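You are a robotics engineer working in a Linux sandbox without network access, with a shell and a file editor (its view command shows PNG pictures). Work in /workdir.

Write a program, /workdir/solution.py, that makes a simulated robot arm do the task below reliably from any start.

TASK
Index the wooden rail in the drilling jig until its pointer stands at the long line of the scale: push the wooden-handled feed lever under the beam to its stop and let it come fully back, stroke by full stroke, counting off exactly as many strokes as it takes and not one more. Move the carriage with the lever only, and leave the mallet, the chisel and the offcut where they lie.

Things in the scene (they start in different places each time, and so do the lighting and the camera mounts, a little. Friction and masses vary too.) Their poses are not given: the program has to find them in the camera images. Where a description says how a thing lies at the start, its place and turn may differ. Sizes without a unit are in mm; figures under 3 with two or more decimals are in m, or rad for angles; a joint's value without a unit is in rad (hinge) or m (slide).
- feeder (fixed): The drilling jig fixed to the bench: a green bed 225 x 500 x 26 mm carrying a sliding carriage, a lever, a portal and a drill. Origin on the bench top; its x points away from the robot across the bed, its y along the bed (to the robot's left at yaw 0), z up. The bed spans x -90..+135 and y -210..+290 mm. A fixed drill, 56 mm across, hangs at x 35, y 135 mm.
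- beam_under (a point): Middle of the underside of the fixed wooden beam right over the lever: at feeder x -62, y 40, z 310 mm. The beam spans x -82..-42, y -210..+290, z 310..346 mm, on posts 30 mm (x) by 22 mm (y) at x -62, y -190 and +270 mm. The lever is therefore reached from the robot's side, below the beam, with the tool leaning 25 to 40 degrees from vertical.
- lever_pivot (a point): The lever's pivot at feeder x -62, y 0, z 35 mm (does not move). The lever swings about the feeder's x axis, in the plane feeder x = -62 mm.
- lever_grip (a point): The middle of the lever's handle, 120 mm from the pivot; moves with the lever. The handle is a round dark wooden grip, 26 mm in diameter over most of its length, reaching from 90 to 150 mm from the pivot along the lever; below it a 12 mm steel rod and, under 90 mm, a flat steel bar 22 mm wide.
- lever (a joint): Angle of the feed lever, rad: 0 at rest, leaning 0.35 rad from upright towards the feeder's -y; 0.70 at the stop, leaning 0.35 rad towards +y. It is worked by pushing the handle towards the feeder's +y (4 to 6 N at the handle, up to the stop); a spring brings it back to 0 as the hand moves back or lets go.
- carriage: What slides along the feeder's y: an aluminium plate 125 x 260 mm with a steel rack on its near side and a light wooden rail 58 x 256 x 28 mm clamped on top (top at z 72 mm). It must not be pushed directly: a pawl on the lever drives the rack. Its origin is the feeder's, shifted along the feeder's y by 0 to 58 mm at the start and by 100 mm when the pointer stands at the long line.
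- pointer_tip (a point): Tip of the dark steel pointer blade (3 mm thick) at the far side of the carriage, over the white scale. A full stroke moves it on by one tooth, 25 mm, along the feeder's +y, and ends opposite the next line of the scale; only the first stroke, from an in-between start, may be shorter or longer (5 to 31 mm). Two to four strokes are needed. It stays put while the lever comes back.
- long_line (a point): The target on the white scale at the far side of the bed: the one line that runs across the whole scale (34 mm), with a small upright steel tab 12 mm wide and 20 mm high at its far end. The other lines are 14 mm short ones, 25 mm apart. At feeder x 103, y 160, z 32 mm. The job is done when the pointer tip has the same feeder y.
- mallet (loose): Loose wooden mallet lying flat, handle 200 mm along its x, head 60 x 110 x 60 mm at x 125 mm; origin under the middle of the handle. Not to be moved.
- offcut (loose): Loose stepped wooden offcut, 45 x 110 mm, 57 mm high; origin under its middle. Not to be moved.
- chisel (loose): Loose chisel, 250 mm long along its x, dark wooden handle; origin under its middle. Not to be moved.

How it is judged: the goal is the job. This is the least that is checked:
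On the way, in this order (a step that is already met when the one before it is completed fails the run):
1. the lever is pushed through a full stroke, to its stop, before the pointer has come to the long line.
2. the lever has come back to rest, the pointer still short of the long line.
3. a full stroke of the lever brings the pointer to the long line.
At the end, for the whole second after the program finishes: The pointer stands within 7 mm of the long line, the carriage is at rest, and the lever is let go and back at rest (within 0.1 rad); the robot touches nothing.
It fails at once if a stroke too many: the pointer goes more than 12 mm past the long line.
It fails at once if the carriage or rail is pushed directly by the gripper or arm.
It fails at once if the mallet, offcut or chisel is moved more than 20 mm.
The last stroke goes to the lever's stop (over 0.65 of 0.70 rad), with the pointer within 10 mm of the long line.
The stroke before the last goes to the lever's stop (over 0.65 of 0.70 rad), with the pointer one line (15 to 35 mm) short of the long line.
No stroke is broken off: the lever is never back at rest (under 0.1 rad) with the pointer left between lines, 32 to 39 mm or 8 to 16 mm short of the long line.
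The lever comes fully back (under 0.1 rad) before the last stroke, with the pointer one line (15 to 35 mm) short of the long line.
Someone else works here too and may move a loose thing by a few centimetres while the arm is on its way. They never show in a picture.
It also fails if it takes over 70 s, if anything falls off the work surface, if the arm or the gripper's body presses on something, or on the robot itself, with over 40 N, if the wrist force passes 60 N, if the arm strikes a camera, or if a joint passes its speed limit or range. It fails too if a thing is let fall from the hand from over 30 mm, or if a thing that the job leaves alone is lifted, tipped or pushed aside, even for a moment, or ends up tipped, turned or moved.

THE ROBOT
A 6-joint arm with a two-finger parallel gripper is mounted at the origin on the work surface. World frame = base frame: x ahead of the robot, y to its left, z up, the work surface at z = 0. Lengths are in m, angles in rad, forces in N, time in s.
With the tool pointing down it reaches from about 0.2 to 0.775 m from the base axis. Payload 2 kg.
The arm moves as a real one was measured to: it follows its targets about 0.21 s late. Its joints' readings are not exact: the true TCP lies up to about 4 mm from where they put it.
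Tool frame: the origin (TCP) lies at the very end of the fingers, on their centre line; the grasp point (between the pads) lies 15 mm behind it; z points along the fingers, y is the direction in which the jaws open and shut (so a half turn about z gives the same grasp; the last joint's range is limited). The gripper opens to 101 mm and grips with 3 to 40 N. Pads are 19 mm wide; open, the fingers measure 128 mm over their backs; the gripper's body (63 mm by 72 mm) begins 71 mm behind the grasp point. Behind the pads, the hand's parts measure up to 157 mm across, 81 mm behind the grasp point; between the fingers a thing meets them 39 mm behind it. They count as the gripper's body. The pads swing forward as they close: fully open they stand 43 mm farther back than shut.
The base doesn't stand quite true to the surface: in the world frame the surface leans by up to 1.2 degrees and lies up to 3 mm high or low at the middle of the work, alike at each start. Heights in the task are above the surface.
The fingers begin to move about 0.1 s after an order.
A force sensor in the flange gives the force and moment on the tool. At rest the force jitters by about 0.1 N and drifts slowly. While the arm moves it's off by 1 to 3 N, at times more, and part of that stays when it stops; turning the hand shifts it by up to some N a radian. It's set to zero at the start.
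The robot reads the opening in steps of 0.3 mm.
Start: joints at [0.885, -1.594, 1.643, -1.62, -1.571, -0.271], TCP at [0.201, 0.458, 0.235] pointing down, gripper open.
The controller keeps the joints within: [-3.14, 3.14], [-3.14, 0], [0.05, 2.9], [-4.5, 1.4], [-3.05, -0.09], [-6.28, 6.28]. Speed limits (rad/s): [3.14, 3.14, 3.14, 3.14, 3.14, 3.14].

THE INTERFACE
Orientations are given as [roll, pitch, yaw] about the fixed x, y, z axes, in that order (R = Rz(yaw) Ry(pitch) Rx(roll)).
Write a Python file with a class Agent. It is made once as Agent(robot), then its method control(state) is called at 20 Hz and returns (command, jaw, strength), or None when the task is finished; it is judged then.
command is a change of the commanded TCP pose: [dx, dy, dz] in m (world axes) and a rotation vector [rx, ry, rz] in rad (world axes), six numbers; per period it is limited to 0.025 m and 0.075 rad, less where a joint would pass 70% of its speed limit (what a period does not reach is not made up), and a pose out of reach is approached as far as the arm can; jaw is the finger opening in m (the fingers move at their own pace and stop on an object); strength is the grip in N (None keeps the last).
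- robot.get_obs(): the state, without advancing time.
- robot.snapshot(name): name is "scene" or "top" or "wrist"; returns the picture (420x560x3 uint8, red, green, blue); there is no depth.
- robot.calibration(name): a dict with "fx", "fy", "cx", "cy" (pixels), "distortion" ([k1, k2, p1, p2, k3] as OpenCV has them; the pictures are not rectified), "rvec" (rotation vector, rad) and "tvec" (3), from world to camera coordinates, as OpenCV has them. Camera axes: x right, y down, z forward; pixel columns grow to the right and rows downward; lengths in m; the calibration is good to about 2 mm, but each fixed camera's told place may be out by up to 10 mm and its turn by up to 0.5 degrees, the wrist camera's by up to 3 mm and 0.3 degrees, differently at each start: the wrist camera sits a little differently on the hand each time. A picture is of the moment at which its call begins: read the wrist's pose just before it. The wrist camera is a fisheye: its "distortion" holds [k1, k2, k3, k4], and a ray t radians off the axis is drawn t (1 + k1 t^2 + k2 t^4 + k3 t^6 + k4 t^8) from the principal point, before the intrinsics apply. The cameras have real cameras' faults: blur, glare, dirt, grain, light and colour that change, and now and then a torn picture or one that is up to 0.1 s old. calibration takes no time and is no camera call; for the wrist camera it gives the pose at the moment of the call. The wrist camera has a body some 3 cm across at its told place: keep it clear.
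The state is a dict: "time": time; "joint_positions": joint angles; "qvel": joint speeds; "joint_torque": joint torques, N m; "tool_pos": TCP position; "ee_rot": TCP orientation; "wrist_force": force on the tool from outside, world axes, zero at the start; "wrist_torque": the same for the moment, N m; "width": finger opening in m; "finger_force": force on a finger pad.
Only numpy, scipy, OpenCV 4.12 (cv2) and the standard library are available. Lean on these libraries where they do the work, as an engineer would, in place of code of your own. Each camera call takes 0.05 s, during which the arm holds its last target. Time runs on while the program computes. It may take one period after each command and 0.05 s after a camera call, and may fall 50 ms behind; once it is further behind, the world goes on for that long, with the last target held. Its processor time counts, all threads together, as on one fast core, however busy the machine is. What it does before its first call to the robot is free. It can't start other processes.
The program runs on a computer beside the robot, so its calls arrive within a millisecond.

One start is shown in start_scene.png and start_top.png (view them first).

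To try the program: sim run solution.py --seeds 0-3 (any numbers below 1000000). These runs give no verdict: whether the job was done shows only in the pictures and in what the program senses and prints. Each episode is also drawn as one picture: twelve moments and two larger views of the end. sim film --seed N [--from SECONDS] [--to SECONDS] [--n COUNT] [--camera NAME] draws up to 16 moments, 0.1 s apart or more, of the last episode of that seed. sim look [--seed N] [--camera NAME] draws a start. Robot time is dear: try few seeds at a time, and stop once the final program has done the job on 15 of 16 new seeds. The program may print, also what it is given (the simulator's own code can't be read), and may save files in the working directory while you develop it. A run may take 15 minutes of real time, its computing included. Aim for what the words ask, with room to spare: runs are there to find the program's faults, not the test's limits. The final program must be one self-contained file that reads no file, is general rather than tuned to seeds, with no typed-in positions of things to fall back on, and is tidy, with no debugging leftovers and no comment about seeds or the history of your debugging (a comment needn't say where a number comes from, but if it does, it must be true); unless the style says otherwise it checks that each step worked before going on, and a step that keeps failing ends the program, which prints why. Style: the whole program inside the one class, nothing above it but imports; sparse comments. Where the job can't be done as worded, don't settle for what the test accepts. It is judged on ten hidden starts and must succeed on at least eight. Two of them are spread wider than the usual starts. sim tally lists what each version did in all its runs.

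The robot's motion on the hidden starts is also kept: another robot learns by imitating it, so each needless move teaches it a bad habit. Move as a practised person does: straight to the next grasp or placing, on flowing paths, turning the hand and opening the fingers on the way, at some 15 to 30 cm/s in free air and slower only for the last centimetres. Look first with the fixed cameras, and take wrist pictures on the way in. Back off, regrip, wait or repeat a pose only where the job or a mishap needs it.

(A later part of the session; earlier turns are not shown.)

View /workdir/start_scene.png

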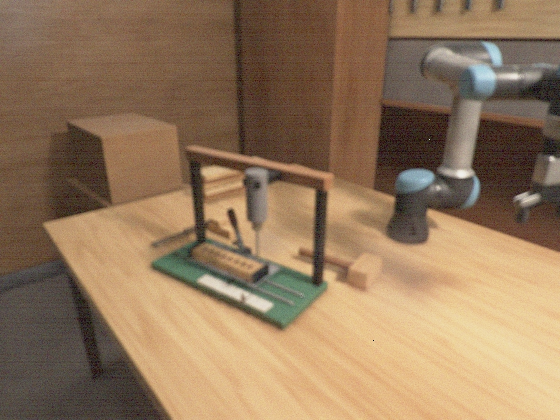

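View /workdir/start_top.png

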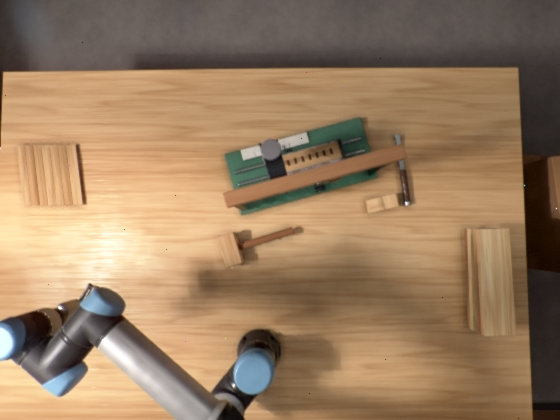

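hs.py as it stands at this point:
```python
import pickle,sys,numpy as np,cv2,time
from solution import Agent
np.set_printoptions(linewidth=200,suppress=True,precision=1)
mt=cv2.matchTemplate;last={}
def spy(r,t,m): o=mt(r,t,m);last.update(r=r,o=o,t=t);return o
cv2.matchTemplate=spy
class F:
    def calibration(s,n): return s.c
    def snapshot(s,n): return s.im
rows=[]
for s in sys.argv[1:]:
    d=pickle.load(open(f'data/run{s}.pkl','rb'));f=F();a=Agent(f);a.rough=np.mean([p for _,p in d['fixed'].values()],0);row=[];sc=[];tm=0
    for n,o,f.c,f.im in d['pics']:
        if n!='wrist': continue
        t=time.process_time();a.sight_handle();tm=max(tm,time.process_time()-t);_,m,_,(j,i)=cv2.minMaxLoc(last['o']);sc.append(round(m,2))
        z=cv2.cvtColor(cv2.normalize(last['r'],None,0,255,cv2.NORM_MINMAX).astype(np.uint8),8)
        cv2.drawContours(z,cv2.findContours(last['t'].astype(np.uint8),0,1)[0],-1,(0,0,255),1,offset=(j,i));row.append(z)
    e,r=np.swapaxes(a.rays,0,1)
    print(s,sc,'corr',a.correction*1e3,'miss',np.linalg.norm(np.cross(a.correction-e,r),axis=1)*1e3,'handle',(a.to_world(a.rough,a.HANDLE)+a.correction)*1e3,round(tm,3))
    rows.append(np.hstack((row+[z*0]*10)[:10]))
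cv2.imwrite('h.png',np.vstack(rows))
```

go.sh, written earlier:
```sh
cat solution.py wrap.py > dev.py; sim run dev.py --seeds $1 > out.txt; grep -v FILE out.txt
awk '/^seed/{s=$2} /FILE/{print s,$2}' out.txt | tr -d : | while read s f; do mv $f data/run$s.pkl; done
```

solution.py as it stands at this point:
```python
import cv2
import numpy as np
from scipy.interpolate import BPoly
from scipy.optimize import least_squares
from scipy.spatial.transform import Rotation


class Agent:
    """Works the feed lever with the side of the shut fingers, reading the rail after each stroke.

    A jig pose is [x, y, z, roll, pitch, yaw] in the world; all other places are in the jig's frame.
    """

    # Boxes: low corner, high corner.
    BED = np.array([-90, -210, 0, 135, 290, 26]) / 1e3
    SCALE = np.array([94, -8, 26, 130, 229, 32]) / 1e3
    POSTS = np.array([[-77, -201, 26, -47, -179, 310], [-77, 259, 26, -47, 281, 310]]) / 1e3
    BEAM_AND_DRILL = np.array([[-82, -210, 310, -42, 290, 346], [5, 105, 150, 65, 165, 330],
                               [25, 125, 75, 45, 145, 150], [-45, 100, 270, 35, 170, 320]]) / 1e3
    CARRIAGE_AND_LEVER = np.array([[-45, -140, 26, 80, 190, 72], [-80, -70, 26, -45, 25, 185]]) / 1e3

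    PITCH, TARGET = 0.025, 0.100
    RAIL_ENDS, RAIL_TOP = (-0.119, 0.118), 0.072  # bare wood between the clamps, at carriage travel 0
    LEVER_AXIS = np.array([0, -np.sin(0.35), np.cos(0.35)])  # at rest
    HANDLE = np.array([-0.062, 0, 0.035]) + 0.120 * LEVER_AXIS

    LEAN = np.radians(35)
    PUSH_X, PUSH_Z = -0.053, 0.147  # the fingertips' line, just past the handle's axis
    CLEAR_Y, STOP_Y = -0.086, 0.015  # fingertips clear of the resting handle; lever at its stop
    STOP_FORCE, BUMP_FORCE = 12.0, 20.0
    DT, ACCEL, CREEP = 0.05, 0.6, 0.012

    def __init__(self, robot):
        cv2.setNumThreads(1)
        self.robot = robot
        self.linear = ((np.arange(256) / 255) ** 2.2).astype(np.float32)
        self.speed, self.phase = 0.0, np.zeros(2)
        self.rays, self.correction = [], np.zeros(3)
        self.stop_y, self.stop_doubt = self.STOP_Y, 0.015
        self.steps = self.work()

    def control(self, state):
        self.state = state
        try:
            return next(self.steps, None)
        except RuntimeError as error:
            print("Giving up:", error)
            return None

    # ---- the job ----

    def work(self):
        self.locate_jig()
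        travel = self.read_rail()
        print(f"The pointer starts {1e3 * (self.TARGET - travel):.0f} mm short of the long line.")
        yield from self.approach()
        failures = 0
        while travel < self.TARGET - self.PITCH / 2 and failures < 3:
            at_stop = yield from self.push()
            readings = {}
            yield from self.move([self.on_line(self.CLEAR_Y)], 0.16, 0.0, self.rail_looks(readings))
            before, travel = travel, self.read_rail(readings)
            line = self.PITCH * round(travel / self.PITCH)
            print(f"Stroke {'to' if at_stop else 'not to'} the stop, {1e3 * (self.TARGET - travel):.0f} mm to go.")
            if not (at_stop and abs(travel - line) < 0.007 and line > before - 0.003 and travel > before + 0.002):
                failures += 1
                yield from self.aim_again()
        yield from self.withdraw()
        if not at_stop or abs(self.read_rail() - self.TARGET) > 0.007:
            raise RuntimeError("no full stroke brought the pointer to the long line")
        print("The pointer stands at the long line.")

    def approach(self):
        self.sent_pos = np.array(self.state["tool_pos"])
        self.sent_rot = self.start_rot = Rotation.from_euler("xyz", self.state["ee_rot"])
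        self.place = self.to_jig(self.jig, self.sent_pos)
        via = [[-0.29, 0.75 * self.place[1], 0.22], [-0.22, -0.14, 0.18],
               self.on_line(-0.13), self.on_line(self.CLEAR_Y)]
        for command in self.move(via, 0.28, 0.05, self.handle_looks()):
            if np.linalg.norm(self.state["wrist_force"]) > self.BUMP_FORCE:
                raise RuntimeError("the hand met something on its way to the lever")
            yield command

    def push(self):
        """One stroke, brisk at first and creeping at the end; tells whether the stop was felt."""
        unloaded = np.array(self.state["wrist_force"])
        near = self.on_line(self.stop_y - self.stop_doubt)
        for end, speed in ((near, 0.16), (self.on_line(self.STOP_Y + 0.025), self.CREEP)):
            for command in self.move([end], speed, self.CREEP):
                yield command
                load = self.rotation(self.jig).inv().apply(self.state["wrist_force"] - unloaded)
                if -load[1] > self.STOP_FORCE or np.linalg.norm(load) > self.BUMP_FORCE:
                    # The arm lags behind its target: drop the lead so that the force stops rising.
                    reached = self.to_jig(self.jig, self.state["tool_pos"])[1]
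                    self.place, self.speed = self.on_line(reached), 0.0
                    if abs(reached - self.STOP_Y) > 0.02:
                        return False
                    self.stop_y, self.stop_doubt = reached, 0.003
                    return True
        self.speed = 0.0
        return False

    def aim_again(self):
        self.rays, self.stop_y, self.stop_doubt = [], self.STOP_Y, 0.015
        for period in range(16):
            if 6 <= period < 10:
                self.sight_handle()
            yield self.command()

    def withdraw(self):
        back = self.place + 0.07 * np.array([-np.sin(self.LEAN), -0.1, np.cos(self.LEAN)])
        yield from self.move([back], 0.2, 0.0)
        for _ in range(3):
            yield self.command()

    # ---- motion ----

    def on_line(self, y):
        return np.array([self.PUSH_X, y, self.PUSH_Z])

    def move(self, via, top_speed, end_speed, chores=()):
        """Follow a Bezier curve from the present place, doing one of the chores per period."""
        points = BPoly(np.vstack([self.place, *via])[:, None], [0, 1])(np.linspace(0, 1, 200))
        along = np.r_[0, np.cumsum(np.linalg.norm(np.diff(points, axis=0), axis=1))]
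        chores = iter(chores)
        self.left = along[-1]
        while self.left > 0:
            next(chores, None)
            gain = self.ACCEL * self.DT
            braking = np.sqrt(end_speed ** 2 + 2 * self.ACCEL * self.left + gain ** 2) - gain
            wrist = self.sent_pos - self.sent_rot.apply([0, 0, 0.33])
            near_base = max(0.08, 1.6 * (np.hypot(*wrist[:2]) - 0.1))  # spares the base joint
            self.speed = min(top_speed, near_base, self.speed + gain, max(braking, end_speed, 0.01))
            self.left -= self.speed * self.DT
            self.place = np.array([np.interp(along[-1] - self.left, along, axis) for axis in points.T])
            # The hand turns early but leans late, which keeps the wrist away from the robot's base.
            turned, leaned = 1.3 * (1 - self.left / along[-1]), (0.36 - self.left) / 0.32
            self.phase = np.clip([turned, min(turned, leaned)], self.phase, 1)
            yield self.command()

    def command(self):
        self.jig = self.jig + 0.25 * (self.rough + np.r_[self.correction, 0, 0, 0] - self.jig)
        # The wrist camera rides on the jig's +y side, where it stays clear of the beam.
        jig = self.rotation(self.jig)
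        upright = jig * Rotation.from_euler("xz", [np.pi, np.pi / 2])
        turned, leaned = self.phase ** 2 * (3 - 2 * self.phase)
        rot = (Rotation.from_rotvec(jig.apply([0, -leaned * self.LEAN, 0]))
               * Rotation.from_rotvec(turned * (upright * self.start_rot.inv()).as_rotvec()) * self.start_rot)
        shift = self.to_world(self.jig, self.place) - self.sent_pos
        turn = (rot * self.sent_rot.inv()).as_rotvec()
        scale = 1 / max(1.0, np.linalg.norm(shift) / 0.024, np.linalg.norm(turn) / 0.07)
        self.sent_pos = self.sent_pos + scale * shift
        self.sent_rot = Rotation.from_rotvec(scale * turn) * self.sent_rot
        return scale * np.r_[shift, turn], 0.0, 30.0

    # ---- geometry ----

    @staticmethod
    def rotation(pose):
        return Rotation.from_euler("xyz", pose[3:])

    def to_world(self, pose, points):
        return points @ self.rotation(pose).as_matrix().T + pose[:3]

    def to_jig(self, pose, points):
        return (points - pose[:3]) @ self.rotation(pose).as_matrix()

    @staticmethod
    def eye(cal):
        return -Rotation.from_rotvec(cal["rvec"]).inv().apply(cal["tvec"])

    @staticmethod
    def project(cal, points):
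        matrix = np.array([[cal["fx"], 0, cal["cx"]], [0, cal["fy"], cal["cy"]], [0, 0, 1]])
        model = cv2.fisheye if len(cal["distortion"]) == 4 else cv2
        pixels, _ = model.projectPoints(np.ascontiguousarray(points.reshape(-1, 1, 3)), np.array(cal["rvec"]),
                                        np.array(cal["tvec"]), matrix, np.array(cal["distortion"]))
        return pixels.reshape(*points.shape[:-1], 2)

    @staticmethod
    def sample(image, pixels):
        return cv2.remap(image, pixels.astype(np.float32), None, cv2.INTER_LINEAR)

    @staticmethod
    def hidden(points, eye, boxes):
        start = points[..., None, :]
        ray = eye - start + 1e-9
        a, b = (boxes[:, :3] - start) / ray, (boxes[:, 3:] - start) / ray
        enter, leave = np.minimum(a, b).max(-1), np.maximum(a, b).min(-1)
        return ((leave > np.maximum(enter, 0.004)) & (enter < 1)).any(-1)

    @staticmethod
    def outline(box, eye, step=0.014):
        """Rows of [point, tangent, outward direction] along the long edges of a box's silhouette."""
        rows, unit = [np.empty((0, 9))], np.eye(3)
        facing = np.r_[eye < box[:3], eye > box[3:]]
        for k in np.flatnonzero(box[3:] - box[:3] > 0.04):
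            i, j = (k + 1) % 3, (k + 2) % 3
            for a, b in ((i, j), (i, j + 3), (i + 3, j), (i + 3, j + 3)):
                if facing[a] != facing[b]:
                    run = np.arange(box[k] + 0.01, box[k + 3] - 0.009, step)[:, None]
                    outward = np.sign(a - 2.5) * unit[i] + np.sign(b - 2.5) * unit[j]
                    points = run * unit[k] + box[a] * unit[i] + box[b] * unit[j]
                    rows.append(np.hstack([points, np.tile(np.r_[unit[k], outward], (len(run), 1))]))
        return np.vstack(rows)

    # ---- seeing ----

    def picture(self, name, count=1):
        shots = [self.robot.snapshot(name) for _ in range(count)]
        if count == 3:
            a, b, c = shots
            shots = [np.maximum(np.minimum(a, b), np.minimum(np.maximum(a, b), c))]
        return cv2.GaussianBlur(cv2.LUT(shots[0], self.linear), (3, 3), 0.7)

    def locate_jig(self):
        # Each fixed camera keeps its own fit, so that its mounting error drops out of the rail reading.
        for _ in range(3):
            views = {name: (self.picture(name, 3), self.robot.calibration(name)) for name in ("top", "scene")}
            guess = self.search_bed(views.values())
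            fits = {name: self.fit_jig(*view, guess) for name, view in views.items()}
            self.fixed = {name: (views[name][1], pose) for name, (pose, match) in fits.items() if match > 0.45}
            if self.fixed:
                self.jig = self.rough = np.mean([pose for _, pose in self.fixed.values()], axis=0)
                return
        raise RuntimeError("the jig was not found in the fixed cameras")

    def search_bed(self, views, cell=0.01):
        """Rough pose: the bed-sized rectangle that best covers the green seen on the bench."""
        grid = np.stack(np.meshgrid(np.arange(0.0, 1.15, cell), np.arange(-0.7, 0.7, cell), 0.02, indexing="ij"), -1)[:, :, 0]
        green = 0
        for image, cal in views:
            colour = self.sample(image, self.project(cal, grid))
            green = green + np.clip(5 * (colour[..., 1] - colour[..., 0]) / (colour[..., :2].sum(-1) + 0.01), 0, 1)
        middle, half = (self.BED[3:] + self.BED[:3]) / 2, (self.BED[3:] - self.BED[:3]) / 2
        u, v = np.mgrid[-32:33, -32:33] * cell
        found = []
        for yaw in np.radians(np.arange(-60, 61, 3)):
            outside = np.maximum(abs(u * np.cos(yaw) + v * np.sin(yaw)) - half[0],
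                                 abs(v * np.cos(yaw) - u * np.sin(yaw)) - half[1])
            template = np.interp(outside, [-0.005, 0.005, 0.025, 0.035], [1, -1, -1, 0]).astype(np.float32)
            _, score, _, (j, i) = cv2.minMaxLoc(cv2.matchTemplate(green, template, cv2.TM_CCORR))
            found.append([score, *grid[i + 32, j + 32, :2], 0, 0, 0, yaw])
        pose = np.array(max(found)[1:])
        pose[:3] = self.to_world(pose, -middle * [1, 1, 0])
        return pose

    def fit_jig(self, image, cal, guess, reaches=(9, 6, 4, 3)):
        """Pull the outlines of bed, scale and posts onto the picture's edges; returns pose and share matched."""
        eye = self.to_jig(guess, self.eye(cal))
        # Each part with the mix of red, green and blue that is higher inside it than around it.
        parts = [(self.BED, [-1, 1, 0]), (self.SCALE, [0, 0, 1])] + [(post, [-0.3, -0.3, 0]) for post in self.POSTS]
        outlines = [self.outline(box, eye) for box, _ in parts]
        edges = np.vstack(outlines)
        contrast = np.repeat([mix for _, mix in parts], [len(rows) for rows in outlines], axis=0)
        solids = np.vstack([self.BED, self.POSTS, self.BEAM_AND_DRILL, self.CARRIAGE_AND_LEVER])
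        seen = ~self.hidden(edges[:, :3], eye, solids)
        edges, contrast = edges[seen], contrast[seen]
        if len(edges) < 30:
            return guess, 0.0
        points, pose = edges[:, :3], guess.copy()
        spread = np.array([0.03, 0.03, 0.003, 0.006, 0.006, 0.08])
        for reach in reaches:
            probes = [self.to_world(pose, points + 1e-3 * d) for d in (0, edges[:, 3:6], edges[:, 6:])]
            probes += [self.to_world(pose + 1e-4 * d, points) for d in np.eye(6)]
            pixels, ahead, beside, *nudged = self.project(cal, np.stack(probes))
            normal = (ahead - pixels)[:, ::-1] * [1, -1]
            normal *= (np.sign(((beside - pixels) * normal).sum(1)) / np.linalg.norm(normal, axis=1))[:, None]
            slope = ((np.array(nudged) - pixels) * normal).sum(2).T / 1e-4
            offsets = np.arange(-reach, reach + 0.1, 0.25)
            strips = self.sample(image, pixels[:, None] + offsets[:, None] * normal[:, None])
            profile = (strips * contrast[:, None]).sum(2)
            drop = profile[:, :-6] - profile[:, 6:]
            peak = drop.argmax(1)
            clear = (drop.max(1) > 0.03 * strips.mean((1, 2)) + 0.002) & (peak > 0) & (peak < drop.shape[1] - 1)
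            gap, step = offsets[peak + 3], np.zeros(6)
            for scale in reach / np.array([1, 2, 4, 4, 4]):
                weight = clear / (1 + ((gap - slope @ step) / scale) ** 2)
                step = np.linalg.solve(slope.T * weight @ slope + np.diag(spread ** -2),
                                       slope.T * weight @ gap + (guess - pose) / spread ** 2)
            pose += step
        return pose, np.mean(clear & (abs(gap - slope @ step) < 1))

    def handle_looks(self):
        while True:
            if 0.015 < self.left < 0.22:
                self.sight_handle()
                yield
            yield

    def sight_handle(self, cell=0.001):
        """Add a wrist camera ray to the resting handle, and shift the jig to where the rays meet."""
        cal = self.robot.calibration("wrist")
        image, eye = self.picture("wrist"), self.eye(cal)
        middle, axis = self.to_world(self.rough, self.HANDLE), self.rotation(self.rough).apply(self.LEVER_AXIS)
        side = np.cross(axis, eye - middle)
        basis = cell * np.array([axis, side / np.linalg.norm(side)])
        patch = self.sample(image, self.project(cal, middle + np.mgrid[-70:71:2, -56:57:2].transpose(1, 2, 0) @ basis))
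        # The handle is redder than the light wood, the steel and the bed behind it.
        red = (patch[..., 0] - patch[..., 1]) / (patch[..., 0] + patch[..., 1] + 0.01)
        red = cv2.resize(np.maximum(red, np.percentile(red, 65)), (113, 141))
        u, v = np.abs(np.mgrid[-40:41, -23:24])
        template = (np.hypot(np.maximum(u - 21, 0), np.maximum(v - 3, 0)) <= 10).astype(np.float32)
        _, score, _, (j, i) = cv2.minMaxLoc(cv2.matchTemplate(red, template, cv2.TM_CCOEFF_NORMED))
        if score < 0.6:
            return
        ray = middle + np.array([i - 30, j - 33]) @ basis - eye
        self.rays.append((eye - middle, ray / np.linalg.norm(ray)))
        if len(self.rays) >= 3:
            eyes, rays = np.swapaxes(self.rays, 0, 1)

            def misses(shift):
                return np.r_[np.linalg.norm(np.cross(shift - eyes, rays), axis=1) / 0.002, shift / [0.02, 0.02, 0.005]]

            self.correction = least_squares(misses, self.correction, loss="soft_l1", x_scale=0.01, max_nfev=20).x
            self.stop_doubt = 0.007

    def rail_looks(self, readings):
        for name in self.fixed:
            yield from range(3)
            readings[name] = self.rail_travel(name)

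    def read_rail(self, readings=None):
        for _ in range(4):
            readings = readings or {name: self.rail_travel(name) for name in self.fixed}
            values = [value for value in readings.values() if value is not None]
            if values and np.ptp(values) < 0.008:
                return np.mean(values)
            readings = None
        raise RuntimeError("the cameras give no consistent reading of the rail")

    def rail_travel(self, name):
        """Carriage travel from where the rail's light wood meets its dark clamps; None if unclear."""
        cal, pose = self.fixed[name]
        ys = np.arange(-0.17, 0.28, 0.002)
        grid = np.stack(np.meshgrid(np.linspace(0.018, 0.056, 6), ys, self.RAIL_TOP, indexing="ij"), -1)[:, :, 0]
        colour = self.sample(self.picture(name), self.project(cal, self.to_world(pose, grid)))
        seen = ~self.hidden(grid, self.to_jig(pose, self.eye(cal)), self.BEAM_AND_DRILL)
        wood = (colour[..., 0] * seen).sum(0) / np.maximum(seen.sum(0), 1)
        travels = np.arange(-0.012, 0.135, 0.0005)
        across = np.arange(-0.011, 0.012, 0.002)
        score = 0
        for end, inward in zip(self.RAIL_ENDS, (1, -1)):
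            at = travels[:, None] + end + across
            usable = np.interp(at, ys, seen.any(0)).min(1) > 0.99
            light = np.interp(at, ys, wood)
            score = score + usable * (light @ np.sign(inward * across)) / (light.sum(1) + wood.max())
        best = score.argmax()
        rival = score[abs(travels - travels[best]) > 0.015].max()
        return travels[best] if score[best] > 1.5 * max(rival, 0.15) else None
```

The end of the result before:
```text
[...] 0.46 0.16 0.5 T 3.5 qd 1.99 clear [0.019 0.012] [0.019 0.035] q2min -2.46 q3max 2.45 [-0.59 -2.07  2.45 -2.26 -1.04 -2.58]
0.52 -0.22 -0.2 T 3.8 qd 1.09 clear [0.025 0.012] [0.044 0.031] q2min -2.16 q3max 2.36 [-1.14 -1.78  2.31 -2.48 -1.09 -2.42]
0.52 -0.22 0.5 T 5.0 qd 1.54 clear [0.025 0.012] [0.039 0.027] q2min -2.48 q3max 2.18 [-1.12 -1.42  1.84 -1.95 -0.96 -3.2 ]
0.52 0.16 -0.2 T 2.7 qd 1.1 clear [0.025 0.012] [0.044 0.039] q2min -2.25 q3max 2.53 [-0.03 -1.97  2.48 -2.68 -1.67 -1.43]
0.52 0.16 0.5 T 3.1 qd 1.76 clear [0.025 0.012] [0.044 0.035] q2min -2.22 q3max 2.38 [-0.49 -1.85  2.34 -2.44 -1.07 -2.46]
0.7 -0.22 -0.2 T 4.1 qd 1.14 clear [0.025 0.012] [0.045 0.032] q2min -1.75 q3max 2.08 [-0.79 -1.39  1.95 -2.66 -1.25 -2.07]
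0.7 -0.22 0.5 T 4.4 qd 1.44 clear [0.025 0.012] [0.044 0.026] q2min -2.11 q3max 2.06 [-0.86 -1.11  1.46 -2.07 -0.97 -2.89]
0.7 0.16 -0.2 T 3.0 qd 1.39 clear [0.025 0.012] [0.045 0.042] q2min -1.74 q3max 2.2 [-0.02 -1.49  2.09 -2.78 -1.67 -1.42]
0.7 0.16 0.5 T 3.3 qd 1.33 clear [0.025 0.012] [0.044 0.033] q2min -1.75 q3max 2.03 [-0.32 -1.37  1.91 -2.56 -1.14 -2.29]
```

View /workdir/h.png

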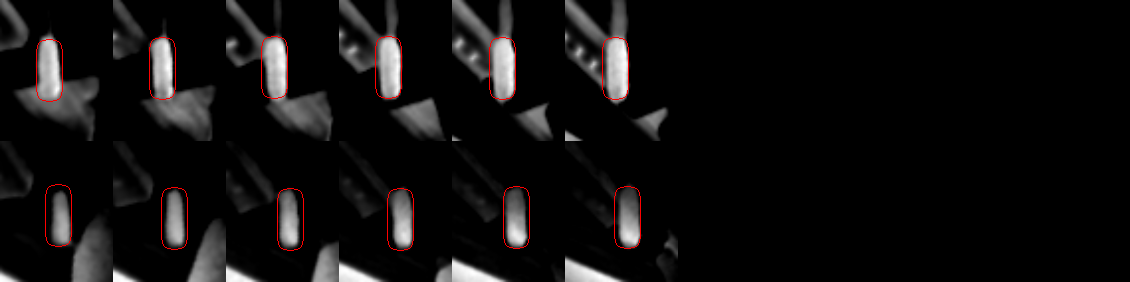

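```bash
cd /workdir; python3 - <<'E'
s=open('solution.py').read()
s=s.replace("np.maximum(u - 21, 0), np.maximum(v - 3, 0)) <= 10)","np.maximum(u - 20, 0), v) <= 10)").replace("score < 0.6","score < 0.55")
open('solution.py','w').write(s)
E
OPENBLAS_NUM_THREADS=1 python3 hs.py 0 1; bash go.sh 1-4;  OPENBLAS_NUM_THREADS=1 python3 hs.py 1 2 3 4
```

View /workdir/h.png

```text
0 [0.82, 0.83, 0.85, 0.9, 0.88, 0.88] corr [ 6.1  2.7 -2.5] miss [2.1 1.1 0.6 1.  0.4 1. ] handle [ 486.3 -116.2  146.7] 0.062
1 [0.73, 0.83, 0.84, 0.87, 0.84, 0.85] corr [  3.9 -10.7   0.1] miss [1.  1.  1.  0.5 0.6 0.7] handle [ 584.6 -198.6  143.9] 0.033
seed 1: ran (15.17 s, 0.17 s of it while the program computed)
  peaks (forces smoothed over 0.04 s; joint_speed as a share of its limit): {'wrist_N': 17.1, 'joint_speed': 0.46}
  printed:
    The pointer starts 57 mm short of the long line.
    Stroke to the stop, 49 mm to go.
    Stroke to the stop, 23 mm to go.
    Stroke to the stop, -1 mm to go.
    The pointer stands at the long line.
    reads [('t', 42.0), ('s', 43.0), ('t', 50.0), ('s', 51.0), ('t', 77.0), ('s', 76.0), ('t', 100.0), ('s', 101.0), ('t', 100.0), ('s', 101.0)]
    rough [ 0.622 -0.125 -0.004  0.001 -0.005  0.403] corr [ 2.2 -9.9  1.4] 8 stop 18.4
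seed 2: ran (14.22 s, 0.17 s of it while the program computed)
  peaks (forces smoothed over 0.04 s; joint_speed as a share of its limit): {'wrist_N': 16.66, 'joint_speed': 0.34}
  printed:
    The pointer starts 64 mm short of the long line.
    Stroke to the stop, 48 mm to go.
    Stroke to the stop, 24 mm to go.
    Stroke to the stop, -1 mm to go.
    The pointer stands at the long line.
    reads [('t', 36.0), ('s', 35.0), ('t', 52.0), ('s', 51.0), ('t', 76.0), ('s', 76.0), ('t', 100.0), ('s', 101.0), ('t', 100.0), ('s', 101.0)]
    rough [ 0.6   -0.015  0.     0.006 -0.006 -0.006] corr [ 3.8 -3.4 -1.2] 8 stop 16.5
seed 3: ran (17.01 s, 0.11 s of it while the program computed)
  peaks (forces smoothed over 0.04 s; joint_speed as a share of its limit): {'wrist_N': 17.59, 'joint_speed': 0.42}
  printed:
    The pointer starts 92 mm short of the long line.
    Stroke to the stop, 76 mm to go.
    Stroke to the stop, 51 mm to go.
    Stroke to the stop, 26 mm to go.
    Stroke to the stop, -0 mm to go.
    The pointer stands at the long line.
    reads [('t', 6.0), ('s', 9.0), ('t', 22.0), ('s', 25.0), ('t', 48.0), ('s', 50.0), ('t', 72.0), ('s', 75.0), ('t', 99.0), ('s', 101.0), ('t', 99.0), ('s', 100.0)]
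    rough [ 0.644 -0.063  0.001 -0.002 -0.007  0.354] corr [ 3.1  2.6 -2.7] 8 stop 15.7
seed 4: ran (14.2 s, 0.1 s of it while the program computed)
  peaks (forces smoothed over 0.04 s; joint_speed as a share of its limit): {'wrist_N': 19.21, 'joint_speed': 0.31}
  printed:
    The pointer starts 67 mm short of the long line.
    Stroke to the stop, 51 mm to go.
    Stroke to the stop, 26 mm to go.
    Stroke to the stop, 1 mm to go.
    The pointer stands at the long line.
    reads [('t', 34.0), ('s', 31.0), ('t', 50.0), ('s', 47.0), ('t', 76.0), ('s', 72.0), ('t', 100.0), ('s', 97.0), ('t', 100.0), ('s', 97.0)]
    rough [ 0.666 -0.073  0.001  0.001 -0.005 -0.01 ] corr [10.5  2.8 -5.9] 8 stop 13.1
seed 1 drawn, picture: /workdir/pics/film_24_1.png
seed 2 drawn, picture: /workdir/pics/film_24_2.png
seed 3 drawn, picture: /workdir/pics/film_24_3.png
seed 4 drawn, picture: /workdir/pics/film_24_4.png
4 run
1 [0.79, 0.85, 0.86, 0.85, 0.86, 0.88, 0.89, 0.87] corr [ 2.2 -9.9  1.4] miss [0.5 0.7 0.6 0.7 0.4 0.4 0.2 0.3] handle [ 582.8 -197.9  145.2] 0.017
2 [0.74, 0.74, 0.71, 0.74, 0.76, 0.75, 0.81, 0.8] corr [ 3.8 -3.4 -1.2] miss [2.  2.5 2.4 1.8 0.9 0.6 0.5 1.2] handle [540.4 -60.  146.2] 0.017
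3 [0.88, 0.85, 0.86, 0.88, 0.9, 0.91, 0.89, 0.87] corr [ 3.1  2.6 -2.7] miss [1.6 7.8 1.1 1.  0.2 0.9 0.9 0.5] handle [ 602.5 -120.4  145.4] 0.016
4 [0.88, 0.87, 0.88, 0.89, 0.88, 0.9, 0.89, 0.89] corr [10.5  2.8 -5.9] miss [1.2 0.4 1.4 0.8 0.6 0.3 1.  0.6] handle [ 613.  -111.3  142.2] 0.017
```

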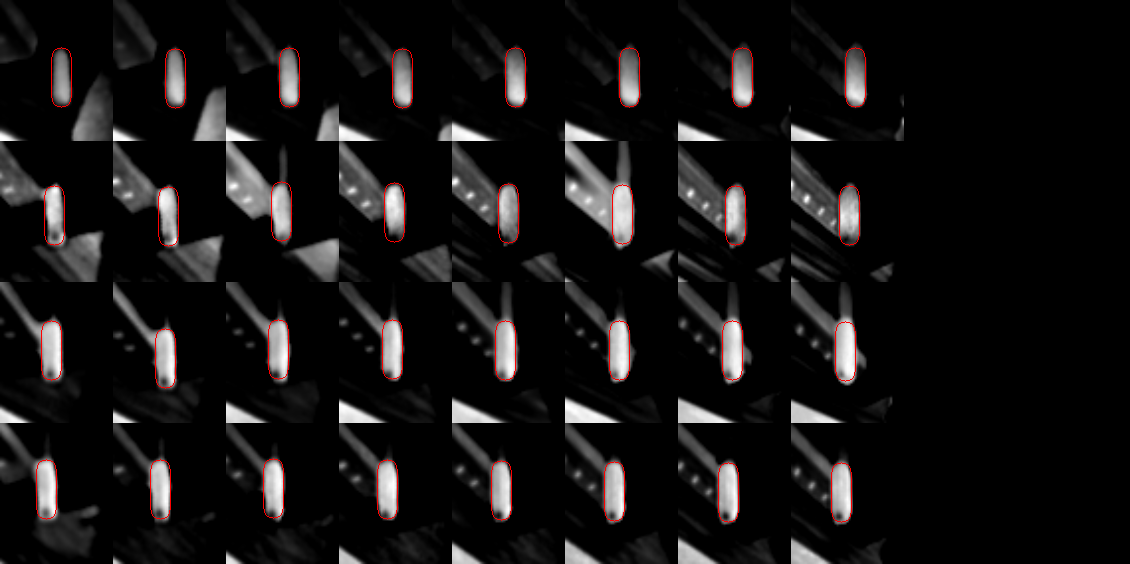

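```bash
cd /workdir; sim film --seed 4 --from 3.6 --to 7.6 --n 16 --camera wrist; python3 - <<'E'
import pickle,numpy as np,cv2
from solution import Agent
a=Agent(None);im=np.full((900,1600,3),255,np.uint8)
for k,s in enumerate((1,3,4)):
    L=pickle.load(open(f'data/run{s}.pkl','rb'))['log'];t=np.array([l[0]['time'] for l in L]);P=np.array([l[0]['tool_pos'] for l in L])
    y=np.array([a.to_jig(l[2],l[0]['tool_pos'])[1] for l in L]);f=np.array([a.rotation(l[2]).inv().apply(l[0]['wrist_force']) for l in L]);v=np.r_[0,np.linalg.norm(np.diff(P,axis=0),axis=1)/np.diff(t)]
    cv2.line(im,(0,k*300+150),(1600,k*300+150),(180,)*3)
    for val,c in((y.clip(-.14,.14)*1e3,(0,0,0)),(f[:,1]*8,(0,0,255)),(v*400,(255,0,0))):
        cv2.polylines(im,[np.c_[t*92,k*300+150-val].astype(np.int32)],0,c,1)
cv2.imwrite('t.png',im)
E
ls -t pics | head -2
```

View /workdir/t.png

```text
picture: /workdir/pics/part_0_4.png
part_0_4.png
film_24_4.png
```

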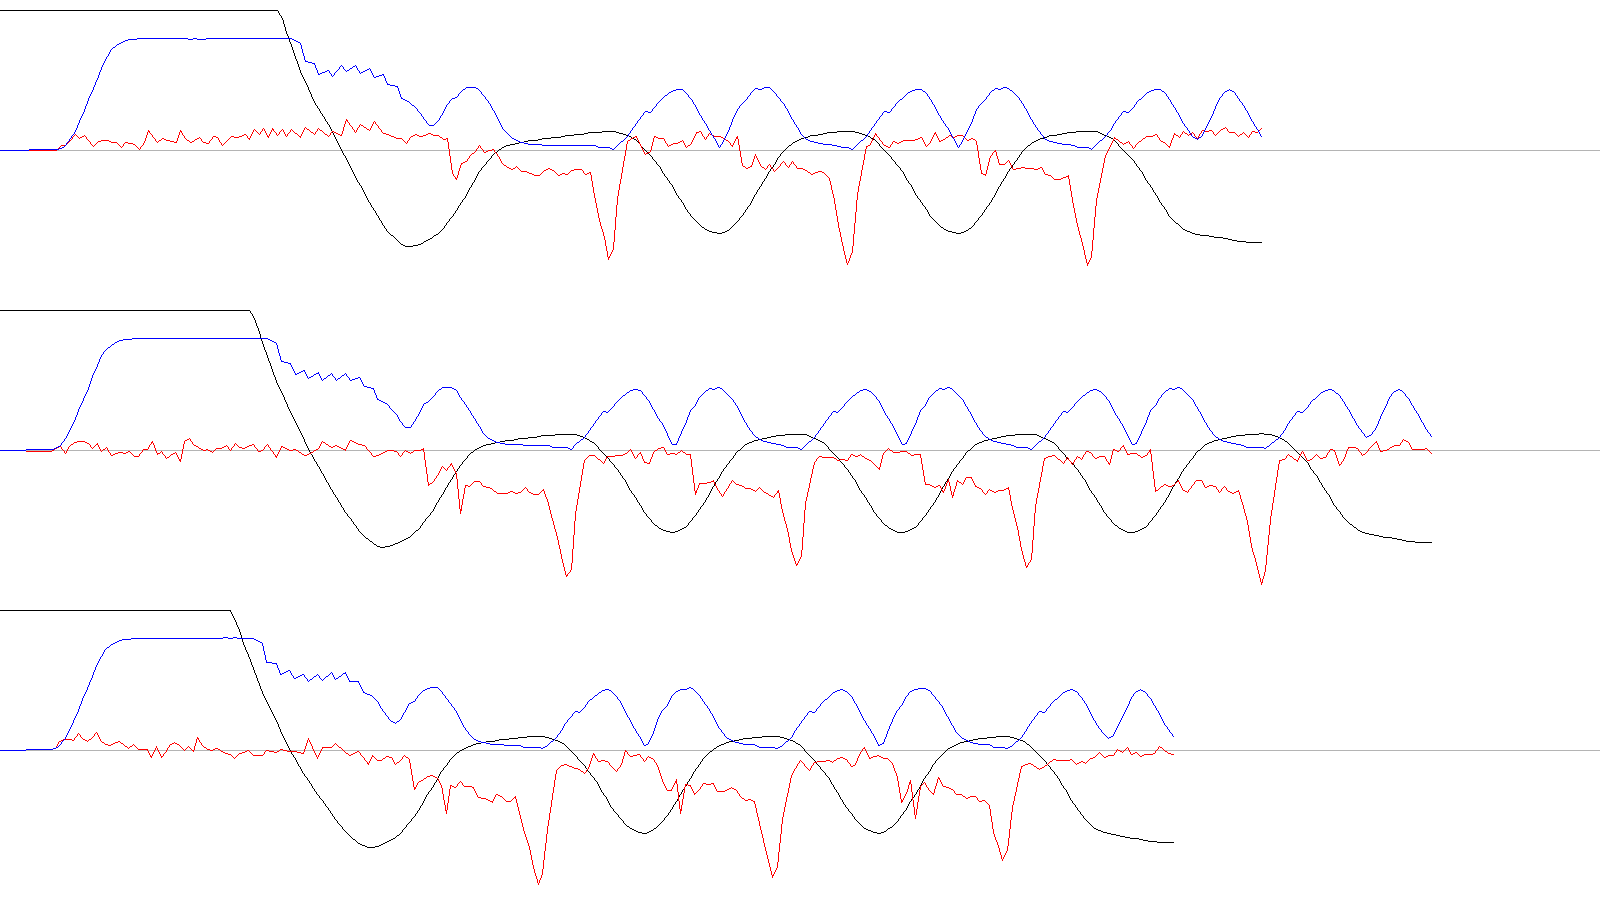

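View /workdir/pics/part_0_4.png

```bash
cd /workdir; python3 - <<'E'
import pickle,numpy as np
from solution import Agent
a=Agent(None)
for s in (1,2,3,4):
    L=pickle.load(open(f'data/run{s}.pkl','rb'))['log']
    y=np.array([a.to_jig(l[2],l[0]['tool_pos'])[1] for l in L])*1e3;f=np.array([a.rotation(l[2]).inv().apply(l[0]['wrist_force'])[1] for l in L])
    for i in range(1,len(y)-15):
        if y[i]<y[i-1] and y[i]<=y[i+1] and y[i]<-60: print(s,' '.join(f'{y[k]:.0f}:{f[k]:.1f}' for k in range(i-7,i+13)))
E
```

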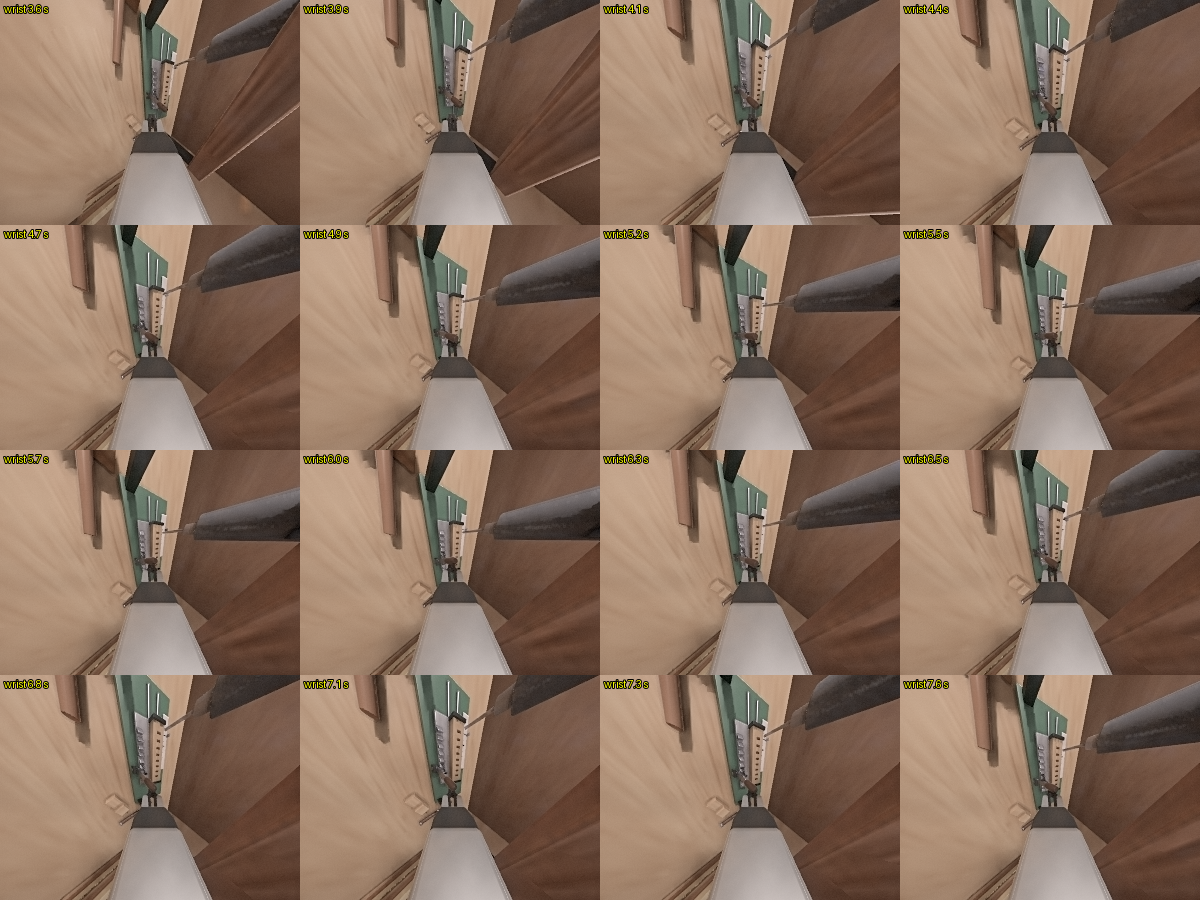

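```text
1 -53:2.4 -60:3.6 -75:2.0 -81:2.0 -91:1.5 -94:1.4 -96:0.8 -97:1.6 -96:1.9 -94:1.7 -92:1.8 -90:2.0 -87:1.8 -83:1.8 -79:1.3 -73:1.5 -67:-3.0 -60:-3.7 -53:-1.7 -45:-1.4
1 -60:0.3 -66:0.9 -71:2.2 -76:2.3 -79:1.3 -82:2.0 -83:1.7 -83:1.7 -82:1.4 -80:1.1 -76:0.5 -71:1.7 -65:-2.0 -59:-2.3 -52:-2.1 -44:-0.6 -37:-2.0 -29:-2.5 -21:-1.8 -14:-2.7
1 -60:0.5 -66:0.9 -71:2.2 -76:1.1 -79:1.4 -82:1.8 -83:1.6 -83:1.8 -82:1.8 -80:1.2 -76:1.5 -71:1.1 -65:-3.0 -59:-3.2 -52:-0.8 -44:-0.0 -37:-1.9 -29:-1.8 -21:-1.4 -14:-2.5
2 -59:0.1 -73:-0.4 -78:-0.1 -89:0.2 -92:0.6 -97:-1.2 -98:-0.9 -99:0.2 -98:0.3 -96:-0.4 -93:0.2 -91:-0.3 -87:-0.9 -84:-0.4 -79:-0.9 -73:0.1 -67:-3.6 -60:-4.2 -53:-3.6 -45:-3.1
2 -55:-0.7 -62:-1.9 -68:-1.9 -73:0.6 -77:0.1 -80:0.4 -82:0.3 -83:0.2 -82:-0.2 -80:-1.1 -76:-0.9 -71:-0.1 -66:-4.7 -59:-4.0 -52:-4.2 -44:-3.7 -37:-3.2 -29:-4.2 -21:-5.1 -14:-4.8
2 -54:-1.4 -61:-2.5 -67:-1.6 -73:-0.2 -77:-0.1 -80:0.6 -82:-0.5 -83:-0.6 -82:-1.2 -80:-0.8 -76:-0.6 -71:-0.0 -66:-4.7 -59:-4.6 -52:-4.4 -44:-3.3 -37:-4.6 -29:-4.9 -21:-4.7 -14:-4.9
3 -47:0.6 -62:-0.1 -69:1.2 -81:0.7 -86:0.6 -94:-0.8 -96:-0.7 -97:-0.5 -97:-0.1 -96:-0.1 -93:-0.2 -91:-0.8 -89:-0.0 -86:-0.5 -83:-0.1 -78:-0.0 -73:0.2 -67:-4.5 -60:-3.9 -53:-3.2
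3 -55:-0.4 -62:-1.5 -68:-1.7 -73:-0.3 -77:0.2 -80:0.4 -82:-0.6 -83:-0.4 -82:-0.5 -80:-0.1 -76:-0.5 -71:-0.5 -66:-5.6 -59:-4.2 -52:-4.2 -44:-4.1 -37:-3.8 -29:-5.0 -21:-5.8 -14:-4.8
3 -55:-1.3 -62:-1.8 -68:-2.4 -73:-0.4 -77:0.2 -80:-0.4 -82:-0.3 -83:-0.1 -82:-0.2 -80:-0.6 -76:-0.5 -71:-0.5 -66:-4.3 -59:-4.3 -52:-4.6 -44:-4.5 -37:-5.3 -29:-3.7 -21:-5.9 -14:-3.9
3 -55:-0.8 -62:-0.8 -68:-1.8 -73:0.1 -77:-0.2 -80:0.5 -82:-0.6 -83:-0.4 -82:-0.4 -80:-0.9 -76:-0.7 -71:0.1 -66:-5.1 -59:-4.8 -52:-4.4 -44:-4.6 -37:-4.4 -29:-3.8 -21:-5.0 -14:-5.4
4 -64:0.3 -69:0.8 -81:-0.3 -86:-0.7 -94:-0.2 -96:-0.9 -97:-1.8 -98:-0.7 -97:-1.3 -95:-1.3 -92:-0.9 -90:-0.9 -87:-1.8 -83:-1.3 -79:-0.7 -73:-1.2 -67:-4.9 -60:-4.1 -53:-3.7 -45:-3.3
4 -57:-2.0 -64:-2.7 -70:-1.8 -74:-0.0 -78:-0.8 -81:-0.7 -82:-0.6 -83:-1.4 -82:-0.8 -80:-1.2 -76:-1.9 -71:-3.9 -66:-5.0 -59:-5.1 -52:-3.7 -44:-7.9 -37:-4.3 -29:-4.4 -22:-5.5 -15:-4.9
4 -57:-1.2 -64:-2.1 -70:-1.8 -74:-0.4 -78:0.3 -81:-1.0 -82:-0.8 -83:-0.7 -82:-1.1 -80:-1.1 -76:-1.7 -71:-3.5 -66:-6.6 -59:-5.4 -52:-3.8 -44:-8.6 -37:-4.6 -29:-4.0 -22:-5.1 -15:-5.6
```

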